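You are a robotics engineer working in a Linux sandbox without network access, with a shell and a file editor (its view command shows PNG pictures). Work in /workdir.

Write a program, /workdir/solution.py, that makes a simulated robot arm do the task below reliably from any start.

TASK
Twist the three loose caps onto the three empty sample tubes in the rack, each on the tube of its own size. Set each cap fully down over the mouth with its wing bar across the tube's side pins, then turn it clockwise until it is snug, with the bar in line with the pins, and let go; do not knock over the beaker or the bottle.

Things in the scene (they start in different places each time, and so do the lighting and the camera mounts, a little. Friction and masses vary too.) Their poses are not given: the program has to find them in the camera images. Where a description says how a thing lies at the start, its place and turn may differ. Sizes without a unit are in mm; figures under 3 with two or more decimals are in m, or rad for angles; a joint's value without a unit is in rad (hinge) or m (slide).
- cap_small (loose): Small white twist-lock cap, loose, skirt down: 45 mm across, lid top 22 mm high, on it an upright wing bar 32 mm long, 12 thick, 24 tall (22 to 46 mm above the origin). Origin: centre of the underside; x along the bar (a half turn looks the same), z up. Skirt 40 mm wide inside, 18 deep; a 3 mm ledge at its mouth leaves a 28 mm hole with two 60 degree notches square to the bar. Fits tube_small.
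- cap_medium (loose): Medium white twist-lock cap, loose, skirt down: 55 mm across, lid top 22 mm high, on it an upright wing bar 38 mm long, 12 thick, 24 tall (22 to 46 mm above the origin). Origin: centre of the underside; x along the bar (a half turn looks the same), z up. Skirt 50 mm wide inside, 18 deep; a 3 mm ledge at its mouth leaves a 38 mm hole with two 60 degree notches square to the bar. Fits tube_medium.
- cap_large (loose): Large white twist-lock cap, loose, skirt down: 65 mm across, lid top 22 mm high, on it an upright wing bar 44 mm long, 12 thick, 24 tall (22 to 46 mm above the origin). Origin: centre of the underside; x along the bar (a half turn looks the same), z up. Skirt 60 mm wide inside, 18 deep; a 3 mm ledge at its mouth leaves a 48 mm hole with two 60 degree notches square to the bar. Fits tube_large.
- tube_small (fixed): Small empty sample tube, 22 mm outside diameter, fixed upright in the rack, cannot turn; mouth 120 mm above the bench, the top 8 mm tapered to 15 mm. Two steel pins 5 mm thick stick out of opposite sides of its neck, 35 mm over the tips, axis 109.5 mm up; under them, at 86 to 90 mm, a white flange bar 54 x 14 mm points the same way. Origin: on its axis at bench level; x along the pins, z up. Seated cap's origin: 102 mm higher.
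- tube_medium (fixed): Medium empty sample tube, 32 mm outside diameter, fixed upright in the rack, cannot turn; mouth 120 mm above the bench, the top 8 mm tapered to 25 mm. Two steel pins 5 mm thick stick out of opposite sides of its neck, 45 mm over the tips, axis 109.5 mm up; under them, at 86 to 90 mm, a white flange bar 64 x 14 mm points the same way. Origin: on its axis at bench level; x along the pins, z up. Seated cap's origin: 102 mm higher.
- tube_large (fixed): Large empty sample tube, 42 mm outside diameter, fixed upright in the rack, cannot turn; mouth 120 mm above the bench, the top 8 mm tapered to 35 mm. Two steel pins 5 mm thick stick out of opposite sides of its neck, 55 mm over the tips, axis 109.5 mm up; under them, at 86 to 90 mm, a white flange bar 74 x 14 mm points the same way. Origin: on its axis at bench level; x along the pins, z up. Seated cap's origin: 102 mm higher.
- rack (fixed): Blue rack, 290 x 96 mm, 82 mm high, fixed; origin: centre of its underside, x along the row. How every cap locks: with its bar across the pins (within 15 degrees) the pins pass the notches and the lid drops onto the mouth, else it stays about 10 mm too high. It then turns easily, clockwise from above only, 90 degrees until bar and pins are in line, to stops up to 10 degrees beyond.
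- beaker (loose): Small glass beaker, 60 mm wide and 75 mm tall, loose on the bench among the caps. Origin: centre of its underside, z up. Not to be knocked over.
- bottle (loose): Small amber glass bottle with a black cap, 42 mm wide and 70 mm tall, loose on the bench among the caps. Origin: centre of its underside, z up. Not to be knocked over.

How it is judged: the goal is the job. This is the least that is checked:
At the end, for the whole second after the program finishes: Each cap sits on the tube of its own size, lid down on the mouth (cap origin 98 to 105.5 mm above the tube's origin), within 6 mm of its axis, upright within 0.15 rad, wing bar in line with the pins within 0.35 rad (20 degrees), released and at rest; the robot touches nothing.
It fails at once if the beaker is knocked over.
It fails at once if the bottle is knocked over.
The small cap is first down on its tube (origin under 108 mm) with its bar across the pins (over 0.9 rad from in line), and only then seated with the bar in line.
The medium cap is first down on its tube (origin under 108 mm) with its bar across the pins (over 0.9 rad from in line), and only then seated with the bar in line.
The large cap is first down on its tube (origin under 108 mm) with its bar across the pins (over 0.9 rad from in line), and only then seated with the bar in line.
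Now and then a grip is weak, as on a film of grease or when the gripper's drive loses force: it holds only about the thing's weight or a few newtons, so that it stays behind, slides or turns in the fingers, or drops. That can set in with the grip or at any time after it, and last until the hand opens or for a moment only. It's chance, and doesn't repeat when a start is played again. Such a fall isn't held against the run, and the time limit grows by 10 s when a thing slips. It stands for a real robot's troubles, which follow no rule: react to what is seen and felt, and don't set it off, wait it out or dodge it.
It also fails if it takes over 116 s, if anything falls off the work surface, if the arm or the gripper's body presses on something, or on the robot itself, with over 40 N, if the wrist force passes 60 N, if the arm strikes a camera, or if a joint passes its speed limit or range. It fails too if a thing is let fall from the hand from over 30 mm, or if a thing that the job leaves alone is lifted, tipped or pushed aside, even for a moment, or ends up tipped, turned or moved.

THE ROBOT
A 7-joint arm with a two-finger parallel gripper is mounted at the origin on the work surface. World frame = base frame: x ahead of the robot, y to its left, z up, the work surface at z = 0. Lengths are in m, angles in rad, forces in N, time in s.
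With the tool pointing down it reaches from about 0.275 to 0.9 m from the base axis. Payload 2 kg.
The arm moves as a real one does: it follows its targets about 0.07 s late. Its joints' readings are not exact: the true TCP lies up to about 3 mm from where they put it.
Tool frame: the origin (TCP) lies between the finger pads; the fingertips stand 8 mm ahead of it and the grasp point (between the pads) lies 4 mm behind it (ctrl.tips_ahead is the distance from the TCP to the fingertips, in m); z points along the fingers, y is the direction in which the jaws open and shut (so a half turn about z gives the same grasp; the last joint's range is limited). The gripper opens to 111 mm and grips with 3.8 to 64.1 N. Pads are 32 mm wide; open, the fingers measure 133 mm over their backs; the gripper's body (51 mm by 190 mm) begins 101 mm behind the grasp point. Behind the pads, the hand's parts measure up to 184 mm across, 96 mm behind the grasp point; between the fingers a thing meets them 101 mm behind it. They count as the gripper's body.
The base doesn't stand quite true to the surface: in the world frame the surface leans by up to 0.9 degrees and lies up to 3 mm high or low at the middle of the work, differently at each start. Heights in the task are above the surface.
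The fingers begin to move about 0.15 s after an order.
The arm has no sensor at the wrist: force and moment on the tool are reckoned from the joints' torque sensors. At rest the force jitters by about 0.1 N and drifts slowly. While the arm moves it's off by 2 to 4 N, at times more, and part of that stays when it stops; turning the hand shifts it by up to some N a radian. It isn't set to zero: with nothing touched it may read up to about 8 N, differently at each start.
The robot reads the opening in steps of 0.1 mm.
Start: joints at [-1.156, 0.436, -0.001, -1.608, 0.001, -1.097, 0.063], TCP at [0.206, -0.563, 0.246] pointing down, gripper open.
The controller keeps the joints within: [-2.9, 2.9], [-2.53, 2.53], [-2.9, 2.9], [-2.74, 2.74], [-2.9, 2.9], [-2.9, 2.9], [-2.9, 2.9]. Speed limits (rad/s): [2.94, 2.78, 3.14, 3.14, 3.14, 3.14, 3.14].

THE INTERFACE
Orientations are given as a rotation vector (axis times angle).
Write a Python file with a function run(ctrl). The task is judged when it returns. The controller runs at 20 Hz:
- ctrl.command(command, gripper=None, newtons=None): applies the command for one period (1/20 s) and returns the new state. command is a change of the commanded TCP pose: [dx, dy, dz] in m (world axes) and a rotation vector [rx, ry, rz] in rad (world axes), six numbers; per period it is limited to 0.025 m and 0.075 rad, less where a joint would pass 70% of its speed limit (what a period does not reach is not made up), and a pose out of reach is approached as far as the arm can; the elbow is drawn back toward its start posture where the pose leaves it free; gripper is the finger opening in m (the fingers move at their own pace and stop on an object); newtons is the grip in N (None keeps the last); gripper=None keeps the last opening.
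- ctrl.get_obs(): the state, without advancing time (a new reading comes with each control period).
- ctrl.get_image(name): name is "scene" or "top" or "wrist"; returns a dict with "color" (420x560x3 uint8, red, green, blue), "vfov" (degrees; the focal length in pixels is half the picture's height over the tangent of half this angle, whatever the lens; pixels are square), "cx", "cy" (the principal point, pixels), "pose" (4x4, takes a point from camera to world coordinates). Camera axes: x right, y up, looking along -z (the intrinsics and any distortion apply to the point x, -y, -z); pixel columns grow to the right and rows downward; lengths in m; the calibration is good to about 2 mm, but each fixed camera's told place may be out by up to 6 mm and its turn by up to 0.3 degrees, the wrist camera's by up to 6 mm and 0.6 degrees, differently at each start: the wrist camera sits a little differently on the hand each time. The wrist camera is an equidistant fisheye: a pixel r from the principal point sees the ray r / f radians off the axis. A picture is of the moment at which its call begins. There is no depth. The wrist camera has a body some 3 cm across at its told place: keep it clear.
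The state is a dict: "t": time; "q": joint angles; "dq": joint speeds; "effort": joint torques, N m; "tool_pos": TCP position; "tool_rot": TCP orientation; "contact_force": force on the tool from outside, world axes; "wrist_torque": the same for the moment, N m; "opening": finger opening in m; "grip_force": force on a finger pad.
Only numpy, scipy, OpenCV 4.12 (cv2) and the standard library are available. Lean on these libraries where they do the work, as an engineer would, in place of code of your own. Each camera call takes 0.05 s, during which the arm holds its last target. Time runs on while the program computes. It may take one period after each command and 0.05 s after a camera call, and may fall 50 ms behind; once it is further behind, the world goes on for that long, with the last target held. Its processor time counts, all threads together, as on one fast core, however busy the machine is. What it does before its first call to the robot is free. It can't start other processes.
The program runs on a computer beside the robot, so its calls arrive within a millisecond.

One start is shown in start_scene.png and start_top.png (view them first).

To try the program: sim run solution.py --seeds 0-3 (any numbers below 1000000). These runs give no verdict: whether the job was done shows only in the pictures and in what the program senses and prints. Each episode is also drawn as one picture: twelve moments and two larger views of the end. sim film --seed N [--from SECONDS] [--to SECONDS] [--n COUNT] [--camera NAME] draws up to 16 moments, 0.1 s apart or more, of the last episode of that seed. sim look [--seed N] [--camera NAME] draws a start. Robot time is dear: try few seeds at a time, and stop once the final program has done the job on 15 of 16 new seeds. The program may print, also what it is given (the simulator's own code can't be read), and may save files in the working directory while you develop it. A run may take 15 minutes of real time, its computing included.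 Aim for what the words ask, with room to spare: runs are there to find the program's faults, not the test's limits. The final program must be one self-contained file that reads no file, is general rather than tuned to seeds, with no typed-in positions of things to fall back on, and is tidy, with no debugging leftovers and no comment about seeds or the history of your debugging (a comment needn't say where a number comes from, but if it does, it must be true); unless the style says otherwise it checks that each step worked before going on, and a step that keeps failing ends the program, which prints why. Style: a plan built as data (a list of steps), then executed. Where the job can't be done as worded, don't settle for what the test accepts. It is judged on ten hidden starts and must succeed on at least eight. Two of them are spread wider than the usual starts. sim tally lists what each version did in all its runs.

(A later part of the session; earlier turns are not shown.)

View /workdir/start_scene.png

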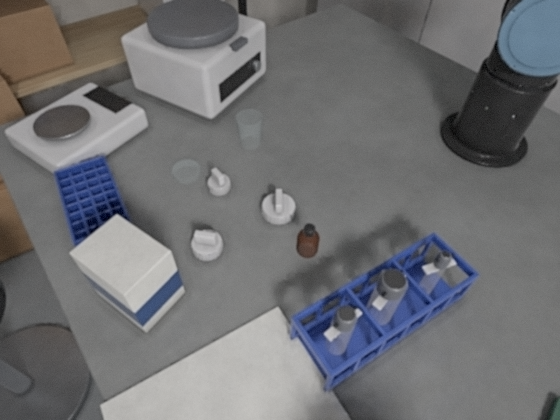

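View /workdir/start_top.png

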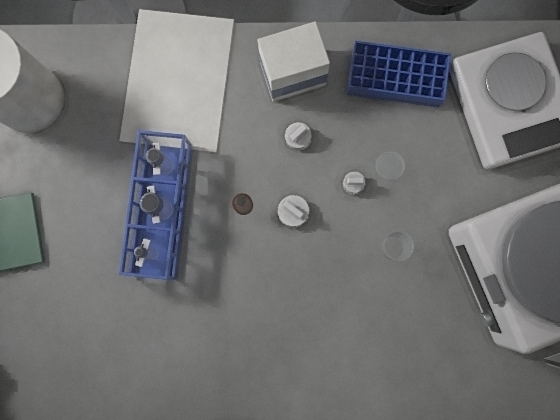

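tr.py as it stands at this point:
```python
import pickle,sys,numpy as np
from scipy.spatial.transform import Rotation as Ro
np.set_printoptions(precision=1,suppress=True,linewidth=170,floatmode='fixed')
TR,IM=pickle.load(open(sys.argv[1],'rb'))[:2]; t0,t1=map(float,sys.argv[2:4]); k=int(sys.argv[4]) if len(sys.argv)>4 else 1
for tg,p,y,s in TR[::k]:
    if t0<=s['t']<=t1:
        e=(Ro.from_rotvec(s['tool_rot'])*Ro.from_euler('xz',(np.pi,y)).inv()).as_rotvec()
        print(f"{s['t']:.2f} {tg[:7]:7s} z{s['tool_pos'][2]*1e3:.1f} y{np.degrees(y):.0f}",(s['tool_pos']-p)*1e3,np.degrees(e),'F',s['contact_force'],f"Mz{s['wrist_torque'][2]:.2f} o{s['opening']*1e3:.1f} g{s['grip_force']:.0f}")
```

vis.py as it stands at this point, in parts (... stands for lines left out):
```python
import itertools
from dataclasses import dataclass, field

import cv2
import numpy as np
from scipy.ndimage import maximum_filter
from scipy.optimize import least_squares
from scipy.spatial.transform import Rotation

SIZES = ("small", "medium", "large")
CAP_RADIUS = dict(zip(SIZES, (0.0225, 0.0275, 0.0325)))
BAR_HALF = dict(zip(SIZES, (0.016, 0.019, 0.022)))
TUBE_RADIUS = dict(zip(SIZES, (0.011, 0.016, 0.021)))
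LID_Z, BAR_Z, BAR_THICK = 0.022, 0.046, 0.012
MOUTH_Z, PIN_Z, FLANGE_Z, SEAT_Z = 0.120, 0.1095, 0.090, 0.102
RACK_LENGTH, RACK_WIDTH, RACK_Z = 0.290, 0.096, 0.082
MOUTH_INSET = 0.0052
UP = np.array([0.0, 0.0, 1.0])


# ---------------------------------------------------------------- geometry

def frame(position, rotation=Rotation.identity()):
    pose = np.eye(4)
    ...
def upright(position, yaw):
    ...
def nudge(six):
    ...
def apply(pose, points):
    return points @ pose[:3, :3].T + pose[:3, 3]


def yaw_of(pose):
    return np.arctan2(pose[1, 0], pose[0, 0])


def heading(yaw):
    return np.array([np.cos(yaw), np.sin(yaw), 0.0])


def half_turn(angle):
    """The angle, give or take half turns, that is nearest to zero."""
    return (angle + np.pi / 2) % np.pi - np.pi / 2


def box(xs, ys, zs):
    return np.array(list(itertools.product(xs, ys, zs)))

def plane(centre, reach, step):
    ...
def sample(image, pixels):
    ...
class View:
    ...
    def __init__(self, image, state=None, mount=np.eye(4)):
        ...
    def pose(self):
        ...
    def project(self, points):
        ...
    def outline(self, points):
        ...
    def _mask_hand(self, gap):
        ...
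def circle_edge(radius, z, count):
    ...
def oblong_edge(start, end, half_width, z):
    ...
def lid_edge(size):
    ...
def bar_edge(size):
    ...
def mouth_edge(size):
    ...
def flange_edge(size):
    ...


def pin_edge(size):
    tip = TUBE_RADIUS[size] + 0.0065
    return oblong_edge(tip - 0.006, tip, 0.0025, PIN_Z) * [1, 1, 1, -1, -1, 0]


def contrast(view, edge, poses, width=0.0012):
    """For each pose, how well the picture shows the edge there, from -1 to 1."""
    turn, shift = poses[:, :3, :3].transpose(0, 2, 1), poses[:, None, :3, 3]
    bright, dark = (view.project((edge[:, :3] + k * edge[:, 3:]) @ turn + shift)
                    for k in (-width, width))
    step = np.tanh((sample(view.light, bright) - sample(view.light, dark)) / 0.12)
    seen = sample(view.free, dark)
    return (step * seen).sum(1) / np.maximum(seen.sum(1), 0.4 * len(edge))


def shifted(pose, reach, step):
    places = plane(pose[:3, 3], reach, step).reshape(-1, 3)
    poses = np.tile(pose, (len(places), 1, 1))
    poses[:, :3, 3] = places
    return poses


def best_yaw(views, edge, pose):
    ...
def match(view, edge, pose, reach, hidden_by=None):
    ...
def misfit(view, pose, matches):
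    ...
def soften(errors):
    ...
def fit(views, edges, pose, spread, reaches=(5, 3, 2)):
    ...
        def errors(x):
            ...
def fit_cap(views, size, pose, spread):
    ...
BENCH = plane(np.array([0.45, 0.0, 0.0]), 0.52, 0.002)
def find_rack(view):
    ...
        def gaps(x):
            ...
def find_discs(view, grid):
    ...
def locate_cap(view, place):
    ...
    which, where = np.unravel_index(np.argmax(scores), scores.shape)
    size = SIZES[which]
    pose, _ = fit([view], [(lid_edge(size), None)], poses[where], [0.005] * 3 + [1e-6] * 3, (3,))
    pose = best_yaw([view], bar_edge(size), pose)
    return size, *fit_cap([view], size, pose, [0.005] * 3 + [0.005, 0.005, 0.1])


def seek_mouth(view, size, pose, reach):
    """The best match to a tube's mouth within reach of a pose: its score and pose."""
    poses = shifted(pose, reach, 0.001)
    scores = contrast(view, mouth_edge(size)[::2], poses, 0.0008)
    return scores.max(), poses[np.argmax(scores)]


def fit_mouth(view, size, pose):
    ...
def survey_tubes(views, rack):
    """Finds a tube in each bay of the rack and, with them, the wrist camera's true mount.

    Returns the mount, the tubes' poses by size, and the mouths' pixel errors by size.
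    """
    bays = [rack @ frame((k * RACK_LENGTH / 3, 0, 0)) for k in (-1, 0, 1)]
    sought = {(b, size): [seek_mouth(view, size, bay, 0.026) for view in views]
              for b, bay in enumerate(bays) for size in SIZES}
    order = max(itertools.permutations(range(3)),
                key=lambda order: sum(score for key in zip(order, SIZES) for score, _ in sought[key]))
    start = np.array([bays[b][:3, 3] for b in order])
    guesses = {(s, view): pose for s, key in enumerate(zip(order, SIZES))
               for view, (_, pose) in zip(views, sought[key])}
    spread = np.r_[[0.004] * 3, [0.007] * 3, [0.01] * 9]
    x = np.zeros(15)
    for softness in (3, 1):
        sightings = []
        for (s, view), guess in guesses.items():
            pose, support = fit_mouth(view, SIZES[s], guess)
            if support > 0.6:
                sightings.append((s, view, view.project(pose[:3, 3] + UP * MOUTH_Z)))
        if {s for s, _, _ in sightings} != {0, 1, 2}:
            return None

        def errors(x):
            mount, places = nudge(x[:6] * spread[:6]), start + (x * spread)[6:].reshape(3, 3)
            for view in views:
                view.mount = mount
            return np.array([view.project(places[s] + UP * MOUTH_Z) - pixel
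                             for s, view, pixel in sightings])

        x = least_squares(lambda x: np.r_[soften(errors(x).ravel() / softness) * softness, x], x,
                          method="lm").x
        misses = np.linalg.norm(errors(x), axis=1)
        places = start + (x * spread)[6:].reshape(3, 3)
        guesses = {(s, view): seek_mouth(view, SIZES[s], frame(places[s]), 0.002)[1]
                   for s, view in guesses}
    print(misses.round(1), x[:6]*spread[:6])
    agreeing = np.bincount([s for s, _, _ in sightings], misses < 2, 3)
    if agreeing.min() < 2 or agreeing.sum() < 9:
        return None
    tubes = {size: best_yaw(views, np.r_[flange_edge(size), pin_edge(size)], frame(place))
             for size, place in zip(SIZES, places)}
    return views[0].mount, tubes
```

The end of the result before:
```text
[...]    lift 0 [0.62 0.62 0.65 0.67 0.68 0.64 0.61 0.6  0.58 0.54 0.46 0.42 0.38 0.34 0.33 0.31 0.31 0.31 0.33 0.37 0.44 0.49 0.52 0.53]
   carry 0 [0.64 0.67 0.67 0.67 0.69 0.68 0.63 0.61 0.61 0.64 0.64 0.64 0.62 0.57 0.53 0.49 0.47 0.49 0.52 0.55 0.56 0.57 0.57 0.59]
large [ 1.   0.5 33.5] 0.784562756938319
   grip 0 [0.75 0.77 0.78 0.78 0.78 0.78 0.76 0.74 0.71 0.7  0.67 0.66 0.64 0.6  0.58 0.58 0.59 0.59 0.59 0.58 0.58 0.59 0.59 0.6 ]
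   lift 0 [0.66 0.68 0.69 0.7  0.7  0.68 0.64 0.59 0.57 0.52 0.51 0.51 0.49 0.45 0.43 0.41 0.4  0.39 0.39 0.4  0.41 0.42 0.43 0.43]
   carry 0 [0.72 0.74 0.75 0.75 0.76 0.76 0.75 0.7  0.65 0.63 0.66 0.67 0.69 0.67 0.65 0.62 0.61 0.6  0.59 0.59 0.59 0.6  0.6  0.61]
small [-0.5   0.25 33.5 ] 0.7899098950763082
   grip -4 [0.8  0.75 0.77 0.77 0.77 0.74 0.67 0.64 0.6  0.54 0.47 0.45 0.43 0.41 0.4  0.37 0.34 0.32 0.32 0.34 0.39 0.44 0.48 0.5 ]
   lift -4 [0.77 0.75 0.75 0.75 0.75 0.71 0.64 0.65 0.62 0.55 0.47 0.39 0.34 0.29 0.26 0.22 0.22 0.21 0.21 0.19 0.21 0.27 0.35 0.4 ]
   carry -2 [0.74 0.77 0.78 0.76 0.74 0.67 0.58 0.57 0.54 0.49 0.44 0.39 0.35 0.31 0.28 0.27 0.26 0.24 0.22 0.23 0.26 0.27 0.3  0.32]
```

```bash
cd /workdir; python3 - <<'E'
s=open('vis.py').read()
s=s.replace("    print(misses.round(1), x[:6]*spread[:6])\n","").replace("agreeing.sum() < 9","agreeing.sum() < 8")
s=s.replace("from dataclasses import dataclass, field\n","from collections import Counter, namedtuple\n")
s='''"""Twists three caps onto the sample tubes of their sizes.

The top camera gives rough places. The wrist camera, calibrated on the tubes' mouths, gives exact
ones by fitting the parts' edges. Heights are found by touch. The plan is a list of steps; a step
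that finds something amiss raises a Setback that names the steps to take instead.
"""
'''+s
s=s.replace('MOUTH_INSET = 0.0052\n','MOUTH_INSET = 0.0052  # from a tube\'s wall in to the dark disc of its mouth\n')
s=s.replace('''def heading(''','''def downward(position, yaw):
    return frame(position, Rotation.from_euler("xz", (np.pi, yaw)))


def azimuth(position):
    return np.arctan2(position[1], position[0])


def level(position, z):
    return np.r_[position[:2], z]


def heading(''')
s=s.replace('''def half_turn(angle):
    """The angle, give or take half turns, that is nearest to zero."""
    return (angle + np.pi / 2) % np.pi - np.pi / 2''','''def half_turn(angle, near=0.0):
    """The angle, give or take half turns, that is nearest to `near`."""
    return (angle - near + np.pi / 2) % np.pi - np.pi / 2 + near''')
s=s.replace('''def seek_mouth(''','''def best_rim(view, size, poses):
    """Of the poses of a held cap, the one whose rims lie best on edges of either sign."""
    edge = np.r_[lid_edge(size), circle_edge(CAP_RADIUS[size], 0, 72)]
    edge = edge[edge[:, 3:] @ (view.tool[:3, 0] @ poses[0, :3, :3]) > 0.2]
    step, seen = steps_across(view, edge, poses, 0.0007)
    return np.argmax(np.tanh(np.abs(step) / 0.1) @ seen[len(poses) // 2])


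def seek_mouth(''')
a=s.index('def contrast(');b=s.index('def shifted')
s=s[:a]+'''def steps_across(view, edge, poses, width):
    """For each pose and edge point: the fall in brightness across it, and whether it is in sight."""
    turn, shift = poses[:, :3, :3].transpose(0, 2, 1), poses[:, None, :3, 3]
    bright, dark = (view.project((edge[:, :3] + k * edge[:, 3:]) @ turn + shift)
                    for k in (-width, width))
    return sample(view.light, bright) - sample(view.light, dark), sample(view.free, dark)


def contrast(view, edge, poses, width=0.0012):
    """For each pose, how well the picture shows the edge there, from -1 to 1."""
    step, seen = steps_across(view, edge, poses, width)
    return (np.tanh(step / 0.12) * seen).sum(1) / np.maximum(seen.sum(1), 0.4 * len(edge))


'''+s[b:]
open('vis.py','w').write(s)
E
cat > act.py <<'E'


# ---------------------------------------------------------------- the arm

PERIOD = 0.05
GRIP_NEWTONS = 40
TOUCH_NEWTONS = 6
CRASH_NEWTONS = 30


class Setback(Exception):
    """A step went wrong. `remedy` lists the actions that replace the cap's remaining ones."""

    def __init__(self, reason, remedy):
        super().__init__(reason)
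        self.remedy = remedy


class Arm:
    """Moves the hand, pointing down, and keeps track of its commanded place and yaw."""

    def __init__(self, ctrl):
        self.ctrl, self.state = ctrl, ctrl.get_obs()
        self.place, self.rotation = self.tool[:3, 3], Rotation.from_rotvec(self.state["tool_rot"])
        self.yaw = yaw_of(self.tool)
        self.mount = np.eye(4)

    @property
    def tool(self):
        return frame(self.state["tool_pos"], Rotation.from_rotvec(self.state["tool_rot"]))

    @property
    def force(self):
        return self.state["contact_force"]

    def step(self, place=None, yaw=None, opening=None):
        place = self.place if place is None else place
        yaw = self.yaw if yaw is None else yaw
        rotation = Rotation.from_euler("xz", (np.pi, yaw))
        change = np.r_[place - self.place, (rotation * self.rotation.inv()).as_rotvec()]
        self.state = self.ctrl.command(change, opening, GRIP_NEWTONS)
        self.place, self.yaw, self.rotation = place, yaw, rotation

    def move(self, place, yaw=None, opening=None, stop_if=None):
        """A smooth straight move. Brakes and returns False as soon as stop_if() holds."""
        start, start_yaw = self.place, self.yaw
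        shift, turn = place - start, 0.0 if yaw is None else yaw - start_yaw
        distance, wrist = np.linalg.norm(shift), turn - azimuth(place) + azimuth(start)
        seconds = max(distance / 0.3, np.sqrt(distance / 0.22), abs(turn), abs(wrist) / 1.2, 0.2)
        count = int(np.ceil(seconds / PERIOD))
        phase = (np.arange(count) + 0.5) / count
        pace = np.sin(np.pi / 2 * np.minimum(np.minimum(phase, 1 - phase) / 0.3, 1)) ** 2
        for share in pace / pace.sum():
            self.step(self.place + share * shift, self.yaw + share * turn, opening)
            if stop_if and stop_if():
                for brake in (0.8, 0.55, 0.3, 0.1):
                    self.step(self.place + brake * share * shift, self.yaw + brake * share * turn)
                return False
        return True

    def settle(self, tolerance=0.001):
        """Waits for the hand to reach its target, and makes up any shortfall."""
        for _ in range(12):
            before = self.state["tool_pos"]
            self.step()
            miss = self.place - self.state["tool_pos"]
            twist = (self.rotation * Rotation.from_rotvec(self.state["tool_rot"]).inv()).as_rotvec()
            if max(np.linalg.norm(miss), 2 * np.linalg.norm(self.state["tool_pos"] - before),
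                   np.linalg.norm(twist) / 10) < tolerance:
                return
        if np.linalg.norm(miss) > 0.003 or np.linalg.norm(twist) > 0.02:
            for _ in range(10):
                self.state = self.ctrl.command(np.r_[miss, twist] / 10)

    def rise(self, z, stop_if=None):
        return self.place[2] >= z or self.move(level(self.place, z), stop_if=stop_if)

    def set_jaws(self, opening):
        """Orders an opening and waits until the fingers have stopped."""
        for count in range(30):
            before = self.state["opening"]
            self.step(opening=opening)
            if count >= 5 and abs(self.state["opening"] - before) < 0.0002:
                break

    def press(self, lowest, speed, stop_if=None):
        """Creeps down, giving way sideways, until it touches something; says whether it did."""
        rest = self.force
        while self.place[2] > lowest and not (stop_if and stop_if()):
            push = self.force - rest
            if push[2] > TOUCH_NEWTONS:
                self.step(level(self.place, self.state["tool_pos"][2]))
                return True
            aside = level(push - np.clip(push, -4, 4), 0)
            self.step(self.place + np.clip(3e-5 * aside, -3e-4, 3e-4) - UP * speed * PERIOD)
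        return False

    def look(self):
        self.state = self.ctrl.get_obs()
        return View(self.ctrl.get_image("wrist"), self.state, self.mount)


# ---------------------------------------------------------------- the job

TRAVEL_Z = 0.19  # tool height at which the fingertips clear capped tubes
CAMERA_AHEAD = 0.075  # a thing this far ahead of the tool is about under the wrist camera
TIP_GAP = 0.003  # left between the fingertips and the lid of a gripped cap
SLIDE_LIMIT = 0.005  # a cap that has slid further in the fingers is gripped anew
STANDOFF = 0.095  # from a tube to the waiting place beside the rack
HAND_SWING = 2.4  # the most that the hand's yaw may differ from the arm's azimuth
MOST_FAILURES = 4

# Where the hand looks at the rack from: yaw against the row, height, distance back from the middle.
SURVEY_VIEWS = ((-1.57, 0.26, 0.07), (-1.57, 0.18, 0.06), (0.0, 0.21, 0.09), (1.57, 0.19, 0.06))
# Changes of aim for repeated tries at seating: along the bar, across it, and in yaw.
SEATING_TRIES = ((0, 0, 0), (0, 0.0015, 0.14), (0, -0.0015, -0.14), (0.0015, 0, 0))

Step = namedtuple("Step", "action size")

FROM_BENCH = ("find", "grasp", "carry", "seat", "twist", "inspect")
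FROM_TUBE = ("regrasp", "twist", "inspect")
AFTER_DROP = ("search",) + FROM_BENCH
PUT_BACK = ("put_back",) + FROM_BENCH
RESEAT = ("withdraw", "seat", "twist", "inspect")


class Job:
    """What is known of the scene, and the plan's actions. Each action takes a cap's size."""

    def __init__(self, ctrl):
        self.ctrl, self.arm = ctrl, Arm(ctrl)
        self.home = self.arm.place, self.arm.yaw
        self.grip_z = LID_Z + ctrl.tips_ahead + TIP_GAP  # of the tool above a held cap's origin
        self.rack = self.tubes = None
        self.leads = []  # (size, place) of what may be loose caps, likeliest first
        self.survey_views = []
        self.caps = {}  # the pose in which each cap was last seen
        self.end_on = set()  # caps to be gripped by the ends of the bar, for want of room
        self.seating_tries = Counter()
        self.snug = set()
        self.held_width = self.bar_turn = self.in_hand = self.picked_at = self.slide = None

    # -- finding things

    def scan_bench(self):
        top = View(self.ctrl.get_image("top"))
        if self.rack is None:
            self.rack = find_rack(top)
        if self.rack is not None:
            self.leads = self.off_rack(find_discs(top, BENCH))

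    def off_rack(self, discs):
        return [(size, place) for _, size, place in discs
                if np.any(np.abs(self.in_rack_axes(place)[:2]) > (RACK_LENGTH / 2, RACK_WIDTH / 2))]

    def in_rack_axes(self, place):
        return apply(np.linalg.inv(self.rack), place)

    def order(self):
        """Caps near the rack go first, while no capped tube is in the hand's way."""
        gaps = {size: abs(self.in_rack_axes(place)[1]) for size, place in reversed(self.leads)}
        return sorted(SIZES, key=lambda size: gaps.get(size, np.inf))

    def look_at(self, place, z, yaw):
        self.arm.rise(TRAVEL_Z)
        self.arm.move(level(place - CAMERA_AHEAD * heading(yaw), z), yaw)
        self.arm.settle(0.002)
        return self.arm.look()

    def survey(self, _):
        row, aside = yaw_of(self.rack), 0.007 * len(self.survey_views)
        for turn, z, back in SURVEY_VIEWS:
            self.arm.move(level(self.rack[:3, 3] - back * heading(row + turn) - aside * heading(row), z),
                          row + turn, opening=0.03)
            self.arm.settle(0.002)
            self.survey_views.append(self.arm.look())
        result = survey_tubes(self.survey_views, self.rack)
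        if result is None:
            raise Setback("the tubes' mouths cannot be made out", ("survey",))
        self.arm.mount, self.tubes = result

    def find(self, size):
        leads = sorted(self.leads, key=lambda lead: lead[0] != size)[:1]
        likely = [lead for lead in self.leads[:3] if lead[0] == size] or leads
        for _, place in likely[:1]:
            self.leads = [lead for lead in self.leads if lead[1] is not place]
            yaw = np.clip(self.arm.yaw, azimuth(place) - 0.5, azimuth(place) + 1.5)
            view = self.look_at(place, TRAVEL_Z, yaw)
            seen, pose, (lid, bar, _) = locate_cap(view, place)
            if lid > 0.7 and bar > 0.45:
                if seen == size:
                    self.caps[size] = pose, view
                    return
                self.leads.insert(0, (seen, level(pose[:3, 3], 0)))
        raise Setback("no upright cap of this size was found", ("rescan",) + FROM_BENCH)

    def rescan(self, size):
        """Takes a new top picture, with the arm out of the way, unless there is a lead left."""
        if all(guess != size for guess, _ in self.leads[:3]):
            self.arm.rise(self.home[0][2])
            self.arm.move(*self.home)
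            self.scan_bench()

    def search(self, size):
        """Looks for a dropped cap under the hand."""
        place = level(self.arm.place, 0)
        self.arm.set_jaws(0.03)
        if np.linalg.norm((place - self.tubes[size][:3, 3])[:2]) < 0.03:
            raise Setback("the cap fell onto its tube", ("inspect",))
        view = self.look_at(place, 0.25, self.arm.yaw)
        near = self.off_rack(find_discs(view, plane(place, 0.2, 0.002)))
        self.leads = [lead for lead in near if lead[0] == size][:1] + self.leads

    # -- holding

    def lost(self):
        return self.arm.state["opening"] < self.held_width - 0.003

    def slack(self):
        return self.lost() or self.arm.state["grip_force"] < GRIP_NEWTONS / 2

    def check_hold(self, size):
        """Checks by feel and by sight that the cap is still where it was gripped."""
        view = self.arm.look()
        if self.lost():
            raise Setback("the cap dropped", AFTER_DROP)
        slides = np.arange(0, 0.017, 0.001)
        poses = np.array([view.tool @ frame(UP * slide) @ self.in_hand for slide in slides])
        self.slide = slides[best_rim(view, size, poses)]
        if self.slack() or self.slide > SLIDE_LIMIT:
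            raise Setback("the grip is weak or the cap has slid", PUT_BACK)
        return view

    def grip(self, size, near_yaw, remedy):
        """Closes the fingers on the cap's bar, after feeling for its lid; returns the cap's place."""
        arm, (cap, first_view) = self.arm, self.caps[size]
        self.bar_turn = np.pi / 2 if size in self.end_on else 0.0
        width = 2 * BAR_HALF[size] if size in self.end_on else BAR_THICK
        opening = width + (0.008 if size in self.end_on else 0.014)
        yaw = half_turn(yaw_of(cap) + self.bar_turn, near_yaw)
        hover = cap[:3, 3] + UP * 0.105
        arm.move(hover, yaw, opening)
        arm.settle(0.002)
        cap, (lid, _, _) = fit_cap([first_view, arm.look()], size, cap, [0.004] * 3 + [0.005, 0.005, 0.1])
        if lid < 0.55:
            raise Setback("the cap is not where it was seen", remedy)
        place, lid_z = cap[:3, 3], cap[2, 3] + self.grip_z - TIP_GAP
        arm.move(level(place, lid_z + 0.024), half_turn(yaw_of(cap) + self.bar_turn, yaw))
        arm.settle()
        touched = arm.press(lid_z - 0.011, 0.009)
        if not touched or arm.place[2] > lid_z + 0.009:
            self.end_on ^= {size} if touched else set()
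            raise Setback("the hand is blocked above the lid" if touched else "no lid was felt", remedy)
        arm.move(arm.place + UP * TIP_GAP)
        arm.set_jaws(0.0)
        self.held_width = width
        if self.slack() or arm.state["opening"] > width + 0.002:
            arm.set_jaws(opening)
            raise Setback("the fingers have no firm hold of the bar", remedy)
        view = arm.look()
        in_hand = frame(UP * self.grip_z, Rotation.from_euler("xz", (np.pi, self.bar_turn)))
        poses = shifted(in_hand, 0.0025, 0.00025)
        self.in_hand = poses[best_rim(view, size, view.tool @ poses)]
        self.slide = 0.0
        return arm.place - UP * self.grip_z

    def let_go(self):
        self.arm.set_jaws(max(self.held_width, self.arm.state["opening"]) + 0.014)

    def seating_yaw(self, size, bar_turn):
        """The hand's yaw that lays the bar across the pins and leaves room for the twist."""
        tube = self.tubes[size]
        return half_turn(yaw_of(tube) + np.pi / 2 + bar_turn, azimuth(tube[:3, 3]) + HAND_SWING - np.pi / 2)

    # -- the actions on a cap

    def grasp(self, size):
        place = self.caps[size][0][:3, 3]
        self.leads.insert(0, (size, level(place, 0)))
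        room = HAND_SWING - np.pi / 2
        wanted = self.seating_yaw(size, np.pi / 2 * (size in self.end_on))
        self.picked_at = self.grip(size, np.clip(wanted, azimuth(place) - room, azimuth(place) + room),
                                   FROM_BENCH), self.arm.yaw
        self.leads.pop(0)

    def waiting_place(self, size):
        """Beside the rack on the side the cap came from, with the cap above the tubes' mouths."""
        side = np.sign(self.in_rack_axes(self.picked_at[0])[1])
        return (self.tubes[size][:3, 3] + side * STANDOFF * self.rack[:3, 1]
                + UP * (MOUTH_Z + 0.016 + self.grip_z))

    def carry_height(self):
        """The tool height at which a held cap clears the glassware, or the capped tubes if near them."""
        near_rack = abs(self.in_rack_axes(self.picked_at[0])[1]) < STANDOFF
        return self.picked_at[0][2] + self.grip_z + (0.165 if near_rack else 0.10)

    def carry(self, size):
        arm = self.arm
        firm = arm.rise(self.carry_height(), self.slack)
        if firm:
            self.check_hold(size)
            firm = arm.move(self.waiting_place(size), self.seating_yaw(size, self.bar_turn),
                            stop_if=self.slack)
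        if not firm:
            arm.settle(0.002)
            self.check_hold(size)
            raise Setback("the grip went weak", PUT_BACK)

    def put_back(self, size):
        arm, (place, yaw) = self.arm, self.picked_at
        path = [place + UP * (self.grip_z + 0.022)]
        if np.linalg.norm((arm.place - place)[:2]) > 0.005:
            path.insert(0, level(place, self.carry_height()))
        if not all(arm.move(point, yaw, stop_if=self.lost) for point in path):
            raise Setback("the cap dropped", AFTER_DROP)
        arm.settle(0.002)
        arm.press(place[2] + self.grip_z - TIP_GAP, 0.012, self.lost)
        self.let_go()
        self.leads.insert(0, (size, level(place, 0)))

    def seat(self, size):
        arm, tube = self.arm, self.tubes[size]
        arm.settle(0.002)
        view = self.check_hold(size)
        closer, support = fit_mouth(view, size, seek_mouth(view, size, tube, 0.003)[1])
        along, across, turn = SEATING_TRIES[self.seating_tries[size] % len(SEATING_TRIES)]
        aim = apply(upright((closer if support > 0.7 else tube)[:3, 3], yaw_of(tube)), np.r_[across, along, 0])
        seated_z = tube[2, 3] + SEAT_Z + self.grip_z + self.slide
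        arm.move(level(aim, seated_z + 0.029), arm.yaw + turn)
        arm.settle()
        touched = arm.press(seated_z - 0.016, 0.012, self.lost)
        if self.lost():
            raise Setback("the cap dropped", AFTER_DROP)
        if not touched or arm.place[2] > seated_z + 0.007:
            self.seating_tries[size] += 1
            raise Setback("the cap does not go down on the mouth", RESEAT)

    def withdraw(self, size):
        """Takes a cap that sits too high off the tube again."""
        arm, rest = self.arm, self.arm.force
        for _ in range(40):
            arm.step(arm.place + UP * 0.0005)
            if (arm.force - rest)[2] < -CRASH_NEWTONS:
                raise Setback("the cap is caught under the pins", ("inspect",))
        place = self.waiting_place(size)
        arm.rise(place[2] + 0.01)
        if self.lost():
            raise Setback("the cap stayed on the tube", ("inspect",))
        arm.move(place, self.seating_yaw(size, self.bar_turn))

    def twist(self, size):
        """Turns clockwise, slowly at the end, until the torque of the stops is felt."""
        arm = self.arm
        past_pins = half_turn(arm.yaw + self.bar_turn - yaw_of(self.tubes[size]), 1.1)
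        in_line = arm.yaw - past_pins
        for _ in range(3):
            arm.step(arm.place + UP * 0.0001)
        rest, torques = arm.force, [arm.state["wrist_torque"][2]] * 5
        while arm.yaw > in_line - 0.38 and abs(arm.state["opening"] - self.held_width) < 0.0015:
            if torques[-1] - min(torques[-5:]) > 0.4:
                if arm.yaw - in_line < 0.1:
                    self.snug.add(size)
                break
            push = arm.force - rest
            yielding = np.clip(2e-5 * (push - np.clip(push, -12, 12)), -3e-4, 3e-4)
            rate = np.clip(0.3 + 3 * (arm.yaw - in_line - 0.05), 0.3, 1.0)
            arm.step(arm.place + yielding, arm.yaw - rate * PERIOD)
            torques.append(arm.state["wrist_torque"][2])
        arm.step(yaw=half_turn(yaw_of(arm.tool), arm.yaw))

    def inspect(self, size):
        """Lets go, and looks at the cap from above."""
        tube = self.tubes[size]
        self.let_go()
        seat = tube[:3, 3] + UP * SEAT_Z
        view = self.look_at(seat, TRAVEL_Z + 0.01, self.arm.yaw)
        seen, cap, (lid, _, _) = locate_cap(view, seat)
        if seen != size or lid < 0.5 or np.linalg.norm((cap[:3, 3] - seat)[:2]) > 0.01:
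            raise Setback("the cap is not on its tube", ("rescan",) + FROM_BENCH)
        self.caps[size] = cap, view
        if size not in self.snug or abs(half_turn(yaw_of(cap) - yaw_of(tube))) > 0.3:
            self.snug.discard(size)
            raise Setback("the cap is not yet snug with its bar in line", FROM_TUBE)

    def regrasp(self, size):
        tube = self.tubes[size]
        self.end_on.discard(size)
        place = self.grip(size, azimuth(tube[:3, 3]) + HAND_SWING - np.pi / 2, ("inspect",))
        if place[2] > tube[2, 3] + SEAT_Z + 0.007:
            raise Setback("the cap sits too high", RESEAT)


def execute(job, plan):
    """Works through the plan; returns the reason if it had to give up."""
    failures = Counter()
    while plan:
        step, *plan = plan
        try:
            getattr(job, step.action)(step.size)
        except Setback as setback:
            report = f"{step.action} ({step.size or 'rack'}): {setback}"
            print(f"{job.arm.state['t']:.1f} s, {report}")
            failures[step] += 1
            if failures[step] >= MOST_FAILURES:
                return report
            plan = ([Step(action, step.size) for action in setback.remedy]
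                    + [later for later in plan if later.size != step.size])
    return None


def run(ctrl):
    job = Job(ctrl)
    job.scan_bench()
    if job.rack is None:
        print("Stopped: the top camera does not show the rack.")
        return
    plan = [Step("survey", None)] + [Step(action, size) for size in job.order() for action in FROM_BENCH]
    reason = execute(job, plan)
    print(f"Stopped, as this keeps failing: {reason}." if reason else "All three caps are on and snug.")
E
cat > dev.py <<'E'


# dev logging
import pickle, os
TR=[];IM=[];TAG=['']
_step=Arm.step
def _s(s,*a,**k):
    _step(s,*a,**k); TR.append((TAG[0],s.place.copy(),s.yaw,s.state))
Arm.step=_s
_look=Arm.look
def _l(s):
    s.state=s.ctrl.get_obs(); im=s.ctrl.get_image('wrist'); IM.append((TAG[0],im,s.state,s.mount)); return View(im,s.state,s.mount)
Arm.look=_l
INFO=[]
def _wrap(name):
    f=getattr(Job,name)
    def g(s,size):
        TAG[0]=name
        f(s,size)
        T=s.tubes.get(size)
        if name=='seat': INFO.append(f"{size[0]}: seat{(s.arm.place[2]-T[2,3]-SEAT_Z-s.grip_z)*1e3:+.1f} sl{s.slide*1e3:.0f} xy{np.linalg.norm((s.arm.place-T[:3,3])[:2])*1e3:.1f}")
        if name=='twist': INFO.append(f"tw{np.degrees(half_turn(s.arm.yaw+s.bar_turn-yaw_of(T))):+.0f}")
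        if name=='inspect': c=s.caps[size][0]; INFO.append(f"saw{np.degrees(half_turn(yaw_of(c)-yaw_of(T))):+.0f} z{(c[2,3]-T[2,3])*1e3:.0f} |")
    setattr(Job,name,g)
for n in 'survey find rescan search grasp carry put_back seat withdraw twist inspect regrasp'.split(): _wrap(n)
_run=run
def run(ctrl):
    try: _run(ctrl)
    finally:
        n=len([f for f in os.listdir("data") if f.startswith("r_")])
        pickle.dump((TR,IM),open(f'data/r_{n}.pk','wb')); print(f'r_{n}',' '.join(INFO))
E
cat > mk.sh <<'E'
cat vis.py act.py > solution.py; cat solution.py dev.py > d.py
E
sh mk.sh; sim run d.py --seeds 2-5
```

```text
seed 2: ran (62.77 s, 0.67 s of it while the program computed)
  peaks (forces smoothed over 0.04 s; joint_speed as a share of its limit): {'wrist_N': 19.61, 'joint_speed': 0.49}
  printed:
    All three caps are on and snug.
    r_5 s: seat+2.4 sl0 xy0.3 tw-4 saw+0 z103 | l: seat+2.8 sl5 xy0.9 tw-8 saw-6 z103 | m: seat+1.5 sl0 xy0.5 tw-7 saw-6 z101 |
seed 3: ran (65.05 s, 0.7 s of it while the program computed)
  peaks (forces smoothed over 0.04 s; joint_speed as a share of its limit): {'wrist_N': 14.69, 'joint_speed': 0.48}
  printed:
    All three caps are on and snug.
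    r_3 s: seat+0.0 sl1 xy0.7 tw-5 saw-1 z105 | l: seat+0.1 sl2 xy1.2 tw-7 saw-6 z104 | m: seat-0.8 sl0 xy0.3 tw-6 saw-4 z103 |
seed 4: ran (62.12 s, 0.67 s of it while the program computed)
  peaks (forces smoothed over 0.04 s; joint_speed as a share of its limit): {'wrist_N': 21.9, 'joint_speed': 0.49}
  printed:
    All three caps are on and snug.
    r_2 s: seat+4.9 sl2 xy1.3 tw-4 saw+1 z105 | l: seat+4.0 sl1 xy0.2 tw-8 saw-6 z102 | m: seat+4.9 sl0 xy1.2 tw-7 saw-4 z101 |
seed 5: ran (72.67 s, 0.67 s of it while the program computed)
  peaks (forces smoothed over 0.04 s; joint_speed as a share of its limit): {'wrist_N': 36.88, 'joint_speed': 0.48}
  printed:
    15.3 s, carry (medium): the grip is weak or the cap has slid
    All three caps are on and snug.
    r_4 m: seat+4.1 sl0 xy1.2 tw-5 saw-4 z105 | s: seat+2.9 sl0 xy0.3 tw-3 saw+0 z105 | l: seat+3.0 sl0 xy0.2 tw-6 saw-4 z101 |
seed 2 drawn, picture: /workdir/pics/film_25_2.png
seed 3 drawn, picture: /workdir/pics/film_25_3.png
seed 4 drawn, picture: /workdir/pics/film_25_4.png
seed 5 drawn, picture: /workdir/pics/film_25_5.png
4 run
```

```bash
cd /workdir; python3 tr.py data/r_4.pk 14 19 2; cat > pk.py <<'E'
import pickle,sys,numpy as np
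for n in sys.argv[1:]:
    TR,IM=pickle.load(open(f'data/r_{n}.pk','rb'))
    F=np.array([s['contact_force'][2] for *_,s in TR]); F-=np.median(F); out=[]
    for i in np.where(F>15)[0]:
        if F[i]==F[max(i-8,0):i+8].max(): out.append((TR[i][0],round(TR[i][3]['t'],1),round(F[i])))
    print(n,out,'weak',[(t,round(s['t'],2),round(s['grip_force']),round(s['opening']*1e3,1)) for t,p,y,s in TR if t in('carry','seat','twist') and s['grip_force']<30][:12])
E
python3 pk.py 2 3 4 5
```

View /workdir/pics/film_25_5.png

```text
14.07 grasp   z30.7 y68 [ 0.4 -0.5  0.9] [ 0.0 -0.0 -0.0] F [  0.7 -10.2  -0.6] Mz2.05 o26.0 g0
14.17 grasp   z29.8 y68 [ 0.4 -0.5  0.9] [ 0.0 -0.1  0.0] F [ 0.6 -9.9 -0.6] Mz1.99 o26.0 g0
14.27 grasp   z29.0 y68 [ 0.5 -0.5  1.0] [ 0.0 -0.0 -0.0] F [ 0.5 -8.6 14.6] Mz1.96 o26.0 g8
14.37 grasp   z29.0 y68 [ 0.5 -0.5 -0.4] [ 0.0 -0.0 -0.0] F [ 0.7 -8.1 11.4] Mz1.95 o26.0 g6
14.47 grasp   z29.5 y68 [ 0.0 -0.5 -2.1] [0.0 0.0 0.0] F [ 1.1 -9.9 -1.1] Mz1.99 o26.0 g0
14.57 grasp   z31.1 y68 [-0.9 -0.3 -0.9] [ 0.1  0.1 -0.0] F [ 0.3 -9.4 -1.2] Mz1.92 o26.0 g0
14.67 grasp   z32.1 y68 [-0.1 -0.5  0.1] [ 0.0 -0.0 -0.0] F [ 0.5 -9.4 -1.4] Mz1.86 o26.0 g0
14.77 grasp   z32.2 y68 [ 0.0 -0.4  0.2] [ 0.0 -0.0  0.0] F [ 0.3 -9.6  1.0] Mz1.92 o11.8 g40
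14.92 carry   z32.3 y68 [ 0.0 -0.4 -0.0] [ 0.0 -0.0 -0.0] F [ 0.3 -9.5 -1.6] Mz1.91 o11.8 g40
15.02 carry   z33.7 y68 [-0.8 -0.3 -3.9] [ 0.1  0.1 -0.0] F [-0.1 -9.3 -2.0] Mz1.90 o12.0 g13
15.12 carry   z38.5 y68 [-0.4 -0.4 -1.5] [ 0.1  0.1 -0.0] F [-0.6 -9.5 -1.7] Mz1.90 o12.0 g12
15.22 carry   z41.7 y68 [ 1.0 -0.6  1.4] [ 0.0 -0.2 -0.0] F [-0.7 -9.4 -1.4] Mz1.81 o12.0 g12
15.37 put_bac z41.7 y68 [ 0.8 -0.5  0.4] [ 0.0 -0.2  0.0] F [-0.3 -9.3 -2.0] Mz1.80 o12.0 g12
15.47 put_bac z43.2 y68 [-1.0 -0.2 -5.9] [ 0.1  0.2 -0.0] F [-0.8 -9.0 -2.8] Mz1.80 o12.0 g12
15.57 put_bac z50.7 y68 [-1.2 -0.2 -3.3] [ 0.1  0.2 -0.1] F [-0.0 -9.5 -2.0] Mz1.93 o12.0 g12
15.67 put_bac z56.2 y68 [ 1.5 -0.6  2.1] [ 0.0 -0.3 -0.0] F [ 0.6 -9.6 -0.9] Mz1.87 o12.0 g12
15.77 put_bac z56.0 y68 [ 1.5 -0.5  2.0] [ 0.0 -0.3 -0.0] F [ 0.0 -9.6 -1.5] Mz1.88 o12.0 g12
15.87 put_bac z55.0 y68 [ 0.8 -0.4  1.5] [ 0.0 -0.1  0.0] F [ 0.2 -9.1 -1.2] Mz1.80 o12.0 g12
15.97 put_bac z53.7 y68 [ 0.4 -0.4  1.5] [ 0.0 -0.0  0.1] F [-0.0 -9.3 -1.1] Mz1.84 o12.0 g12
16.07 put_bac z52.2 y68 [ 0.5 -0.5  1.2] [ 0.0 -0.0  0.0] F [-0.2 -9.3 -1.0] Mz1.83 o12.0 g12
16.17 put_bac z50.8 y68 [ 0.2 -0.4  1.0] [0.0 0.0 0.0] F [-0.0 -9.7 -1.1] Mz1.91 o12.0 g12
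16.27 put_bac z49.6 y68 [ 0.1 -0.4  1.0] [ 0.0 -0.0  0.0] F [ 0.2 -9.6 -1.3] Mz1.91 o12.0 g12
16.37 put_bac z48.5 y68 [ 0.2 -0.4  1.1] [ 0.0 -0.0  0.0] F [ 0.4 -9.6 -1.3] Mz1.94 o12.0 g12
16.47 put_bac z47.3 y68 [ 0.1 -0.4  1.1] [ 0.0 -0.0  0.0] F [ 0.8 -9.8 -1.1] Mz2.00 o12.0 g12
16.57 put_bac z46.1 y68 [ 0.1 -0.4  1.1] [ 0.0 -0.0  0.0] F [ 1.0 -9.6 -1.1] Mz1.97 o12.0 g12
16.67 put_bac z44.9 y68 [ 0.1 -0.4  1.1] [ 0.0 -0.0  0.0] F [ 0.8 -9.1 -0.9] Mz1.85 o12.0 g12
16.77 put_bac z43.7 y68 [ 0.0 -0.6  1.1] [ 0.0 -0.0 -0.0] F [ 0.6 -9.9 -0.3] Mz1.99 o12.0 g12
16.87 put_bac z42.5 y68 [-0.0 -0.8  1.1] [ 0.0 -0.0 -0.0] F [ 0.1 -9.8  0.0] Mz1.94 o12.0 g12
16.97 put_bac z41.3 y68 [-0.1 -0.9  1.1] [ 0.0 -0.0 -0.0] F [ 0.4 -9.6 -0.1] Mz1.93 o12.0 g12
17.07 put_bac z40.1 y68 [-0.0 -0.8  1.1] [ 0.0 -0.0 -0.0] F [-0.2 -9.8 -0.3] Mz1.96 o12.0 g12
17.17 put_bac z38.9 y68 [ 0.0 -0.6  1.1] [ 0.0 -0.0 -0.0] F [ 0.1 -9.7  0.1] Mz1.93 o12.0 g12
17.27 put_bac z37.7 y68 [ 0.1 -0.5  1.0] [ 0.0 -0.0 -0.0] F [ 0.4 -9.4 -0.4] Mz1.89 o12.0 g12
17.37 put_bac z36.5 y68 [ 0.1 -0.5  1.0] [ 0.0 -0.0 -0.0] F [ 0.1 -9.2 -0.3] Mz1.81 o12.0 g12
17.47 put_bac z35.3 y68 [ 0.1 -0.5  1.0] [ 0.0 -0.0 -0.0] F [ 0.0 -9.3 -0.8] Mz1.87 o12.0 g12
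17.57 put_bac z34.1 y68 [ 0.1 -0.5  1.0] [ 0.0 -0.0 -0.0] F [ 0.2 -9.5 -1.0] Mz1.90 o12.0 g12
17.67 put_bac z32.9 y68 [ 0.1 -0.5  1.0] [ 0.0 -0.0 -0.0] F [-0.0 -9.2 -1.0] Mz1.84 o12.0 g12
17.77 put_bac z31.7 y68 [ 0.1 -0.5  1.1] [ 0.0 -0.0 -0.0] F [ 0.0 -9.3  0.2] Mz1.87 o12.0 g12
17.87 put_bac z30.5 y68 [ 0.1 -0.5  1.1] [ 0.0 -0.0 -0.0] F [-0.1 -9.3 -0.2] Mz1.88 o12.0 g12
17.97 put_bac z30.0 y68 [ 0.2 -0.5  1.2] [ 0.0 -0.0  0.0] F [-2.7 -5.7 39.6] Mz1.84 o11.8 g40
18.07 put_bac z30.0 y68 [ 0.2 -0.5  1.2] [0.1 0.0 0.0] F [-2.6 -7.6 35.9] Mz1.83 o11.8 g40
18.17 put_bac z29.3 y68 [ 0.5 -0.5  0.5] [ 0.0 -0.1 -0.0] F [ 0.4 -9.6 -0.9] Mz1.89 o23.2 g0
18.27 put_bac z29.1 y68 [ 0.6 -0.5  0.3] [ 0.0 -0.1  0.0] F [  1.5 -10.4   6.6] Mz1.88 o25.6 g4
18.37 put_bac z29.1 y68 [ 0.6 -0.5  0.3] [ 0.0 -0.1  0.0] F [  1.4 -10.3   7.0] Mz1.86 o26.0 g4
18.47 find    z29.1 y68 [ 0.6 -0.5 -2.3] [ 0.0 -0.1  0.0] F [  1.3 -10.4   4.8] Mz1.87 o26.0 g3
18.57 find    z32.8 y68 [ -2.6   0.4 -13.5] [ 0.2  0.4 -0.1] F [ 0.2 -9.2 -2.8] Mz1.89 o26.0 g0
18.67 find    z50.2 y68 [ -4.4   0.5 -20.9] [ 0.2  0.7 -0.1] F [-0.8 -9.6 -2.6] Mz1.92 o26.0 g0
18.77 find    z77.8 y68 [ -2.4   0.1 -18.9] [ 0.2  0.4 -0.1] F [  1.3 -10.3  -1.3] Mz2.14 o26.0 g0
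18.87 find    z105.7 y68 [ -0.8   0.1 -16.5] [ 0.1  0.1 -0.1] F [ 1.1 -9.4 -0.9] Mz1.92 o26.0 g0
18.97 find    z131.6 y68 [ -0.6   0.3 -16.2] [ 0.1  0.0 -0.0] F [ 0.2 -9.3 -0.6] Mz1.90 o26.0 g0
2 [('seat', 20.5, 26), ('grasp', 31.2, 24), ('seat', 37.7, 19)] weak []
3 [('seat', 21.3, 17), ('seat', 40.7, 16), ('seat', 59.5, 17)] weak []
4 [('grasp', 14.3, 24), ('put_back', 18.0, 40), ('grasp', 24.7, 26), ('seat', 31.0, 26), ('seat', 48.6, 20), ('grasp', 60.4, 16)] weak [('carry', 14.97, 17, 12.0), ('carry', 15.02, 13, 12.0), ('carry', 15.07, 12, 12.0), ('carry', 15.12, 12, 12.0), ('carry', 15.17, 12, 12.0), ('carry', 15.22, 12, 12.0), ('carry', 15.27, 12, 12.0)]
5 [('grasp', 14.1, 18), ('seat', 20.2, 21), ('grasp', 31.4, 15), ('seat', 38.4, 20), ('grasp', 50.0, 16)] weak []
```

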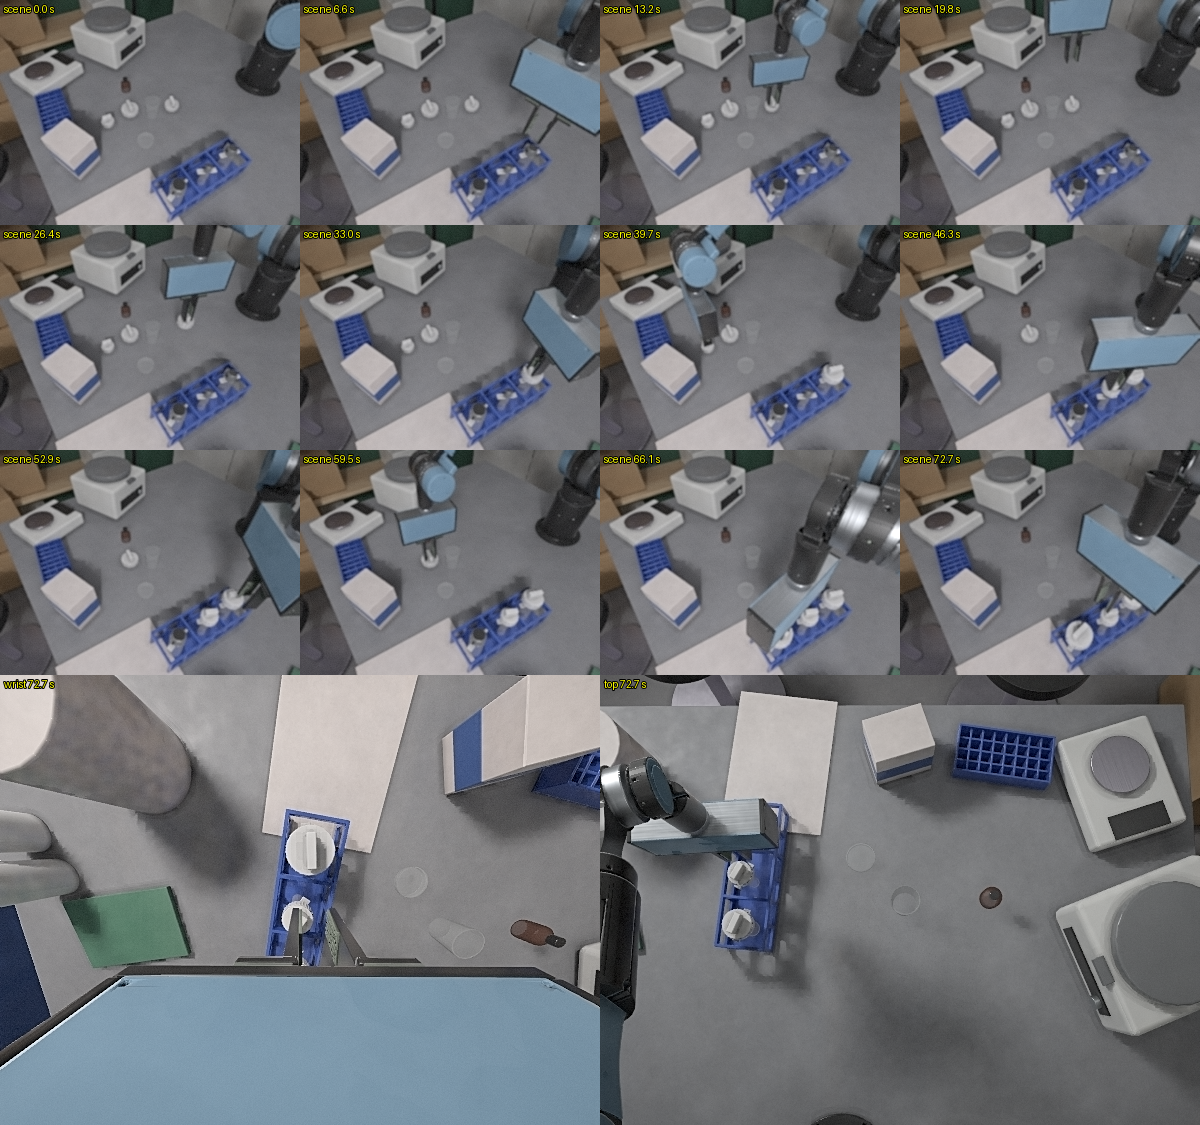

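```bash
cd /workdir; cat > t6.py <<'E'
exec(open('solution.py').read())
import pickle
np.set_printoptions(precision=2,suppress=True,linewidth=170)
for n in (2,3,4,5):
    TR,IM=pickle.load(open(f'data/r_{n}.pk','rb'))
    for i,(t,im,st,m) in enumerate(IM):
        if t=='find':
            v1=View(im,st,m); v2=View(*IM[i+1][1:]); g=IM[i+2][2]['tool_pos']
            size,p,sup=locate_cap(v1,level(g,0)); r=[]
            R0=CAP_RADIUS[size]
            for dr in (0,-0.0003,0.0003):
                CAP_RADIUS[size]=R0+dr
                q,s=fit_cap([v1,v2],size,p,[0.004]*3+[.005,.005,.1]); r.append((g[2]-0.033-q[2,3])*1e3)
            CAP_RADIUS[size]=R0
            # radius-free triangulation
            a,_=fit_cap([v1],size,q,[0.004]*3+[1e-4,1e-4,.1]); b,_=fit_cap([v2],size,q,[0.004]*3+[1e-4,1e-4,.1])
            px=[v.project(x[:3,3]+UP*LID_Z) for v,x in ((v1,a),(v2,b))]
            X=least_squares(lambda X:np.r_[v1.project(X)-px[0],v2.project(X)-px[1]],q[:3,3]).x
            print(n,size,np.array(r),round((g[2]-0.011-X[2])*1e3,1),np.array(sup),np.array(s),(q[:2,3]-X[:2])*1e3)
E
python3 t6.py
```

```text
2 small [6.03 5.1  6.98] 6.9 [1.   0.94 0.  ] [0.94 0.98 0.46] [-0.09  0.09]
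2 large [4.32 3.27 5.32] 4.8 [1. 1. 0.] [0.83 0.86 0.32] [-0.02  0.47]
2 medium [3.77 2.71 5.  ] 2.6 [1. 1. 0.] [0.83 0.89 0.96] [ 0.17 -0.31]
3 small [-0.68 -1.56  0.33] -1.0 [1. 1. 0.] [0.94 0.97 0.79] [ 0.03 -0.34]
3 large [1.81 0.77 2.77] 2.6 [1. 1. 0.] [0.97 0.97 0.7 ] [0.   0.17]
3 medium [-0.65 -1.87  0.56] -1.3 [1.   0.97 0.  ] [0.86 1.   1.  ] [ 0.05 -0.31]
4 medium [3.69 2.56 4.87] 4.4 [1.   0.97 0.  ] [0.84 0.97 1.  ] [-0.08 -0.07]
4 medium [3.4  2.3  4.32] 4.1 [1. 1. 0.] [0.9  1.   0.91] [-0.05 -0.08]
4 small [1.49 0.43 2.81] 2.5 [1.   0.94 0.  ] [0.94 0.92 0.67] [-0.16  0.1 ]
4 large [2.07 0.56 4.76] 0.6 [1.   0.94 0.  ] [0.86 0.81 0.84] [ 0.11 -0.31]
5 small [2.67 1.71 3.88] 2.0 [1.   0.97 0.  ] [0.91 0.86 0.85] [ 0.15 -0.35]
5 large [2.75 1.49 4.48] 0.6 [1.   0.97 0.  ] [0.83 0.92 0.96] [-0.38 -0.46]
5 medium [1.64 0.41 3.26] 0.7 [1.   0.97 0.  ] [0.84 0.84 1.  ] [-0.04 -0.44]
```

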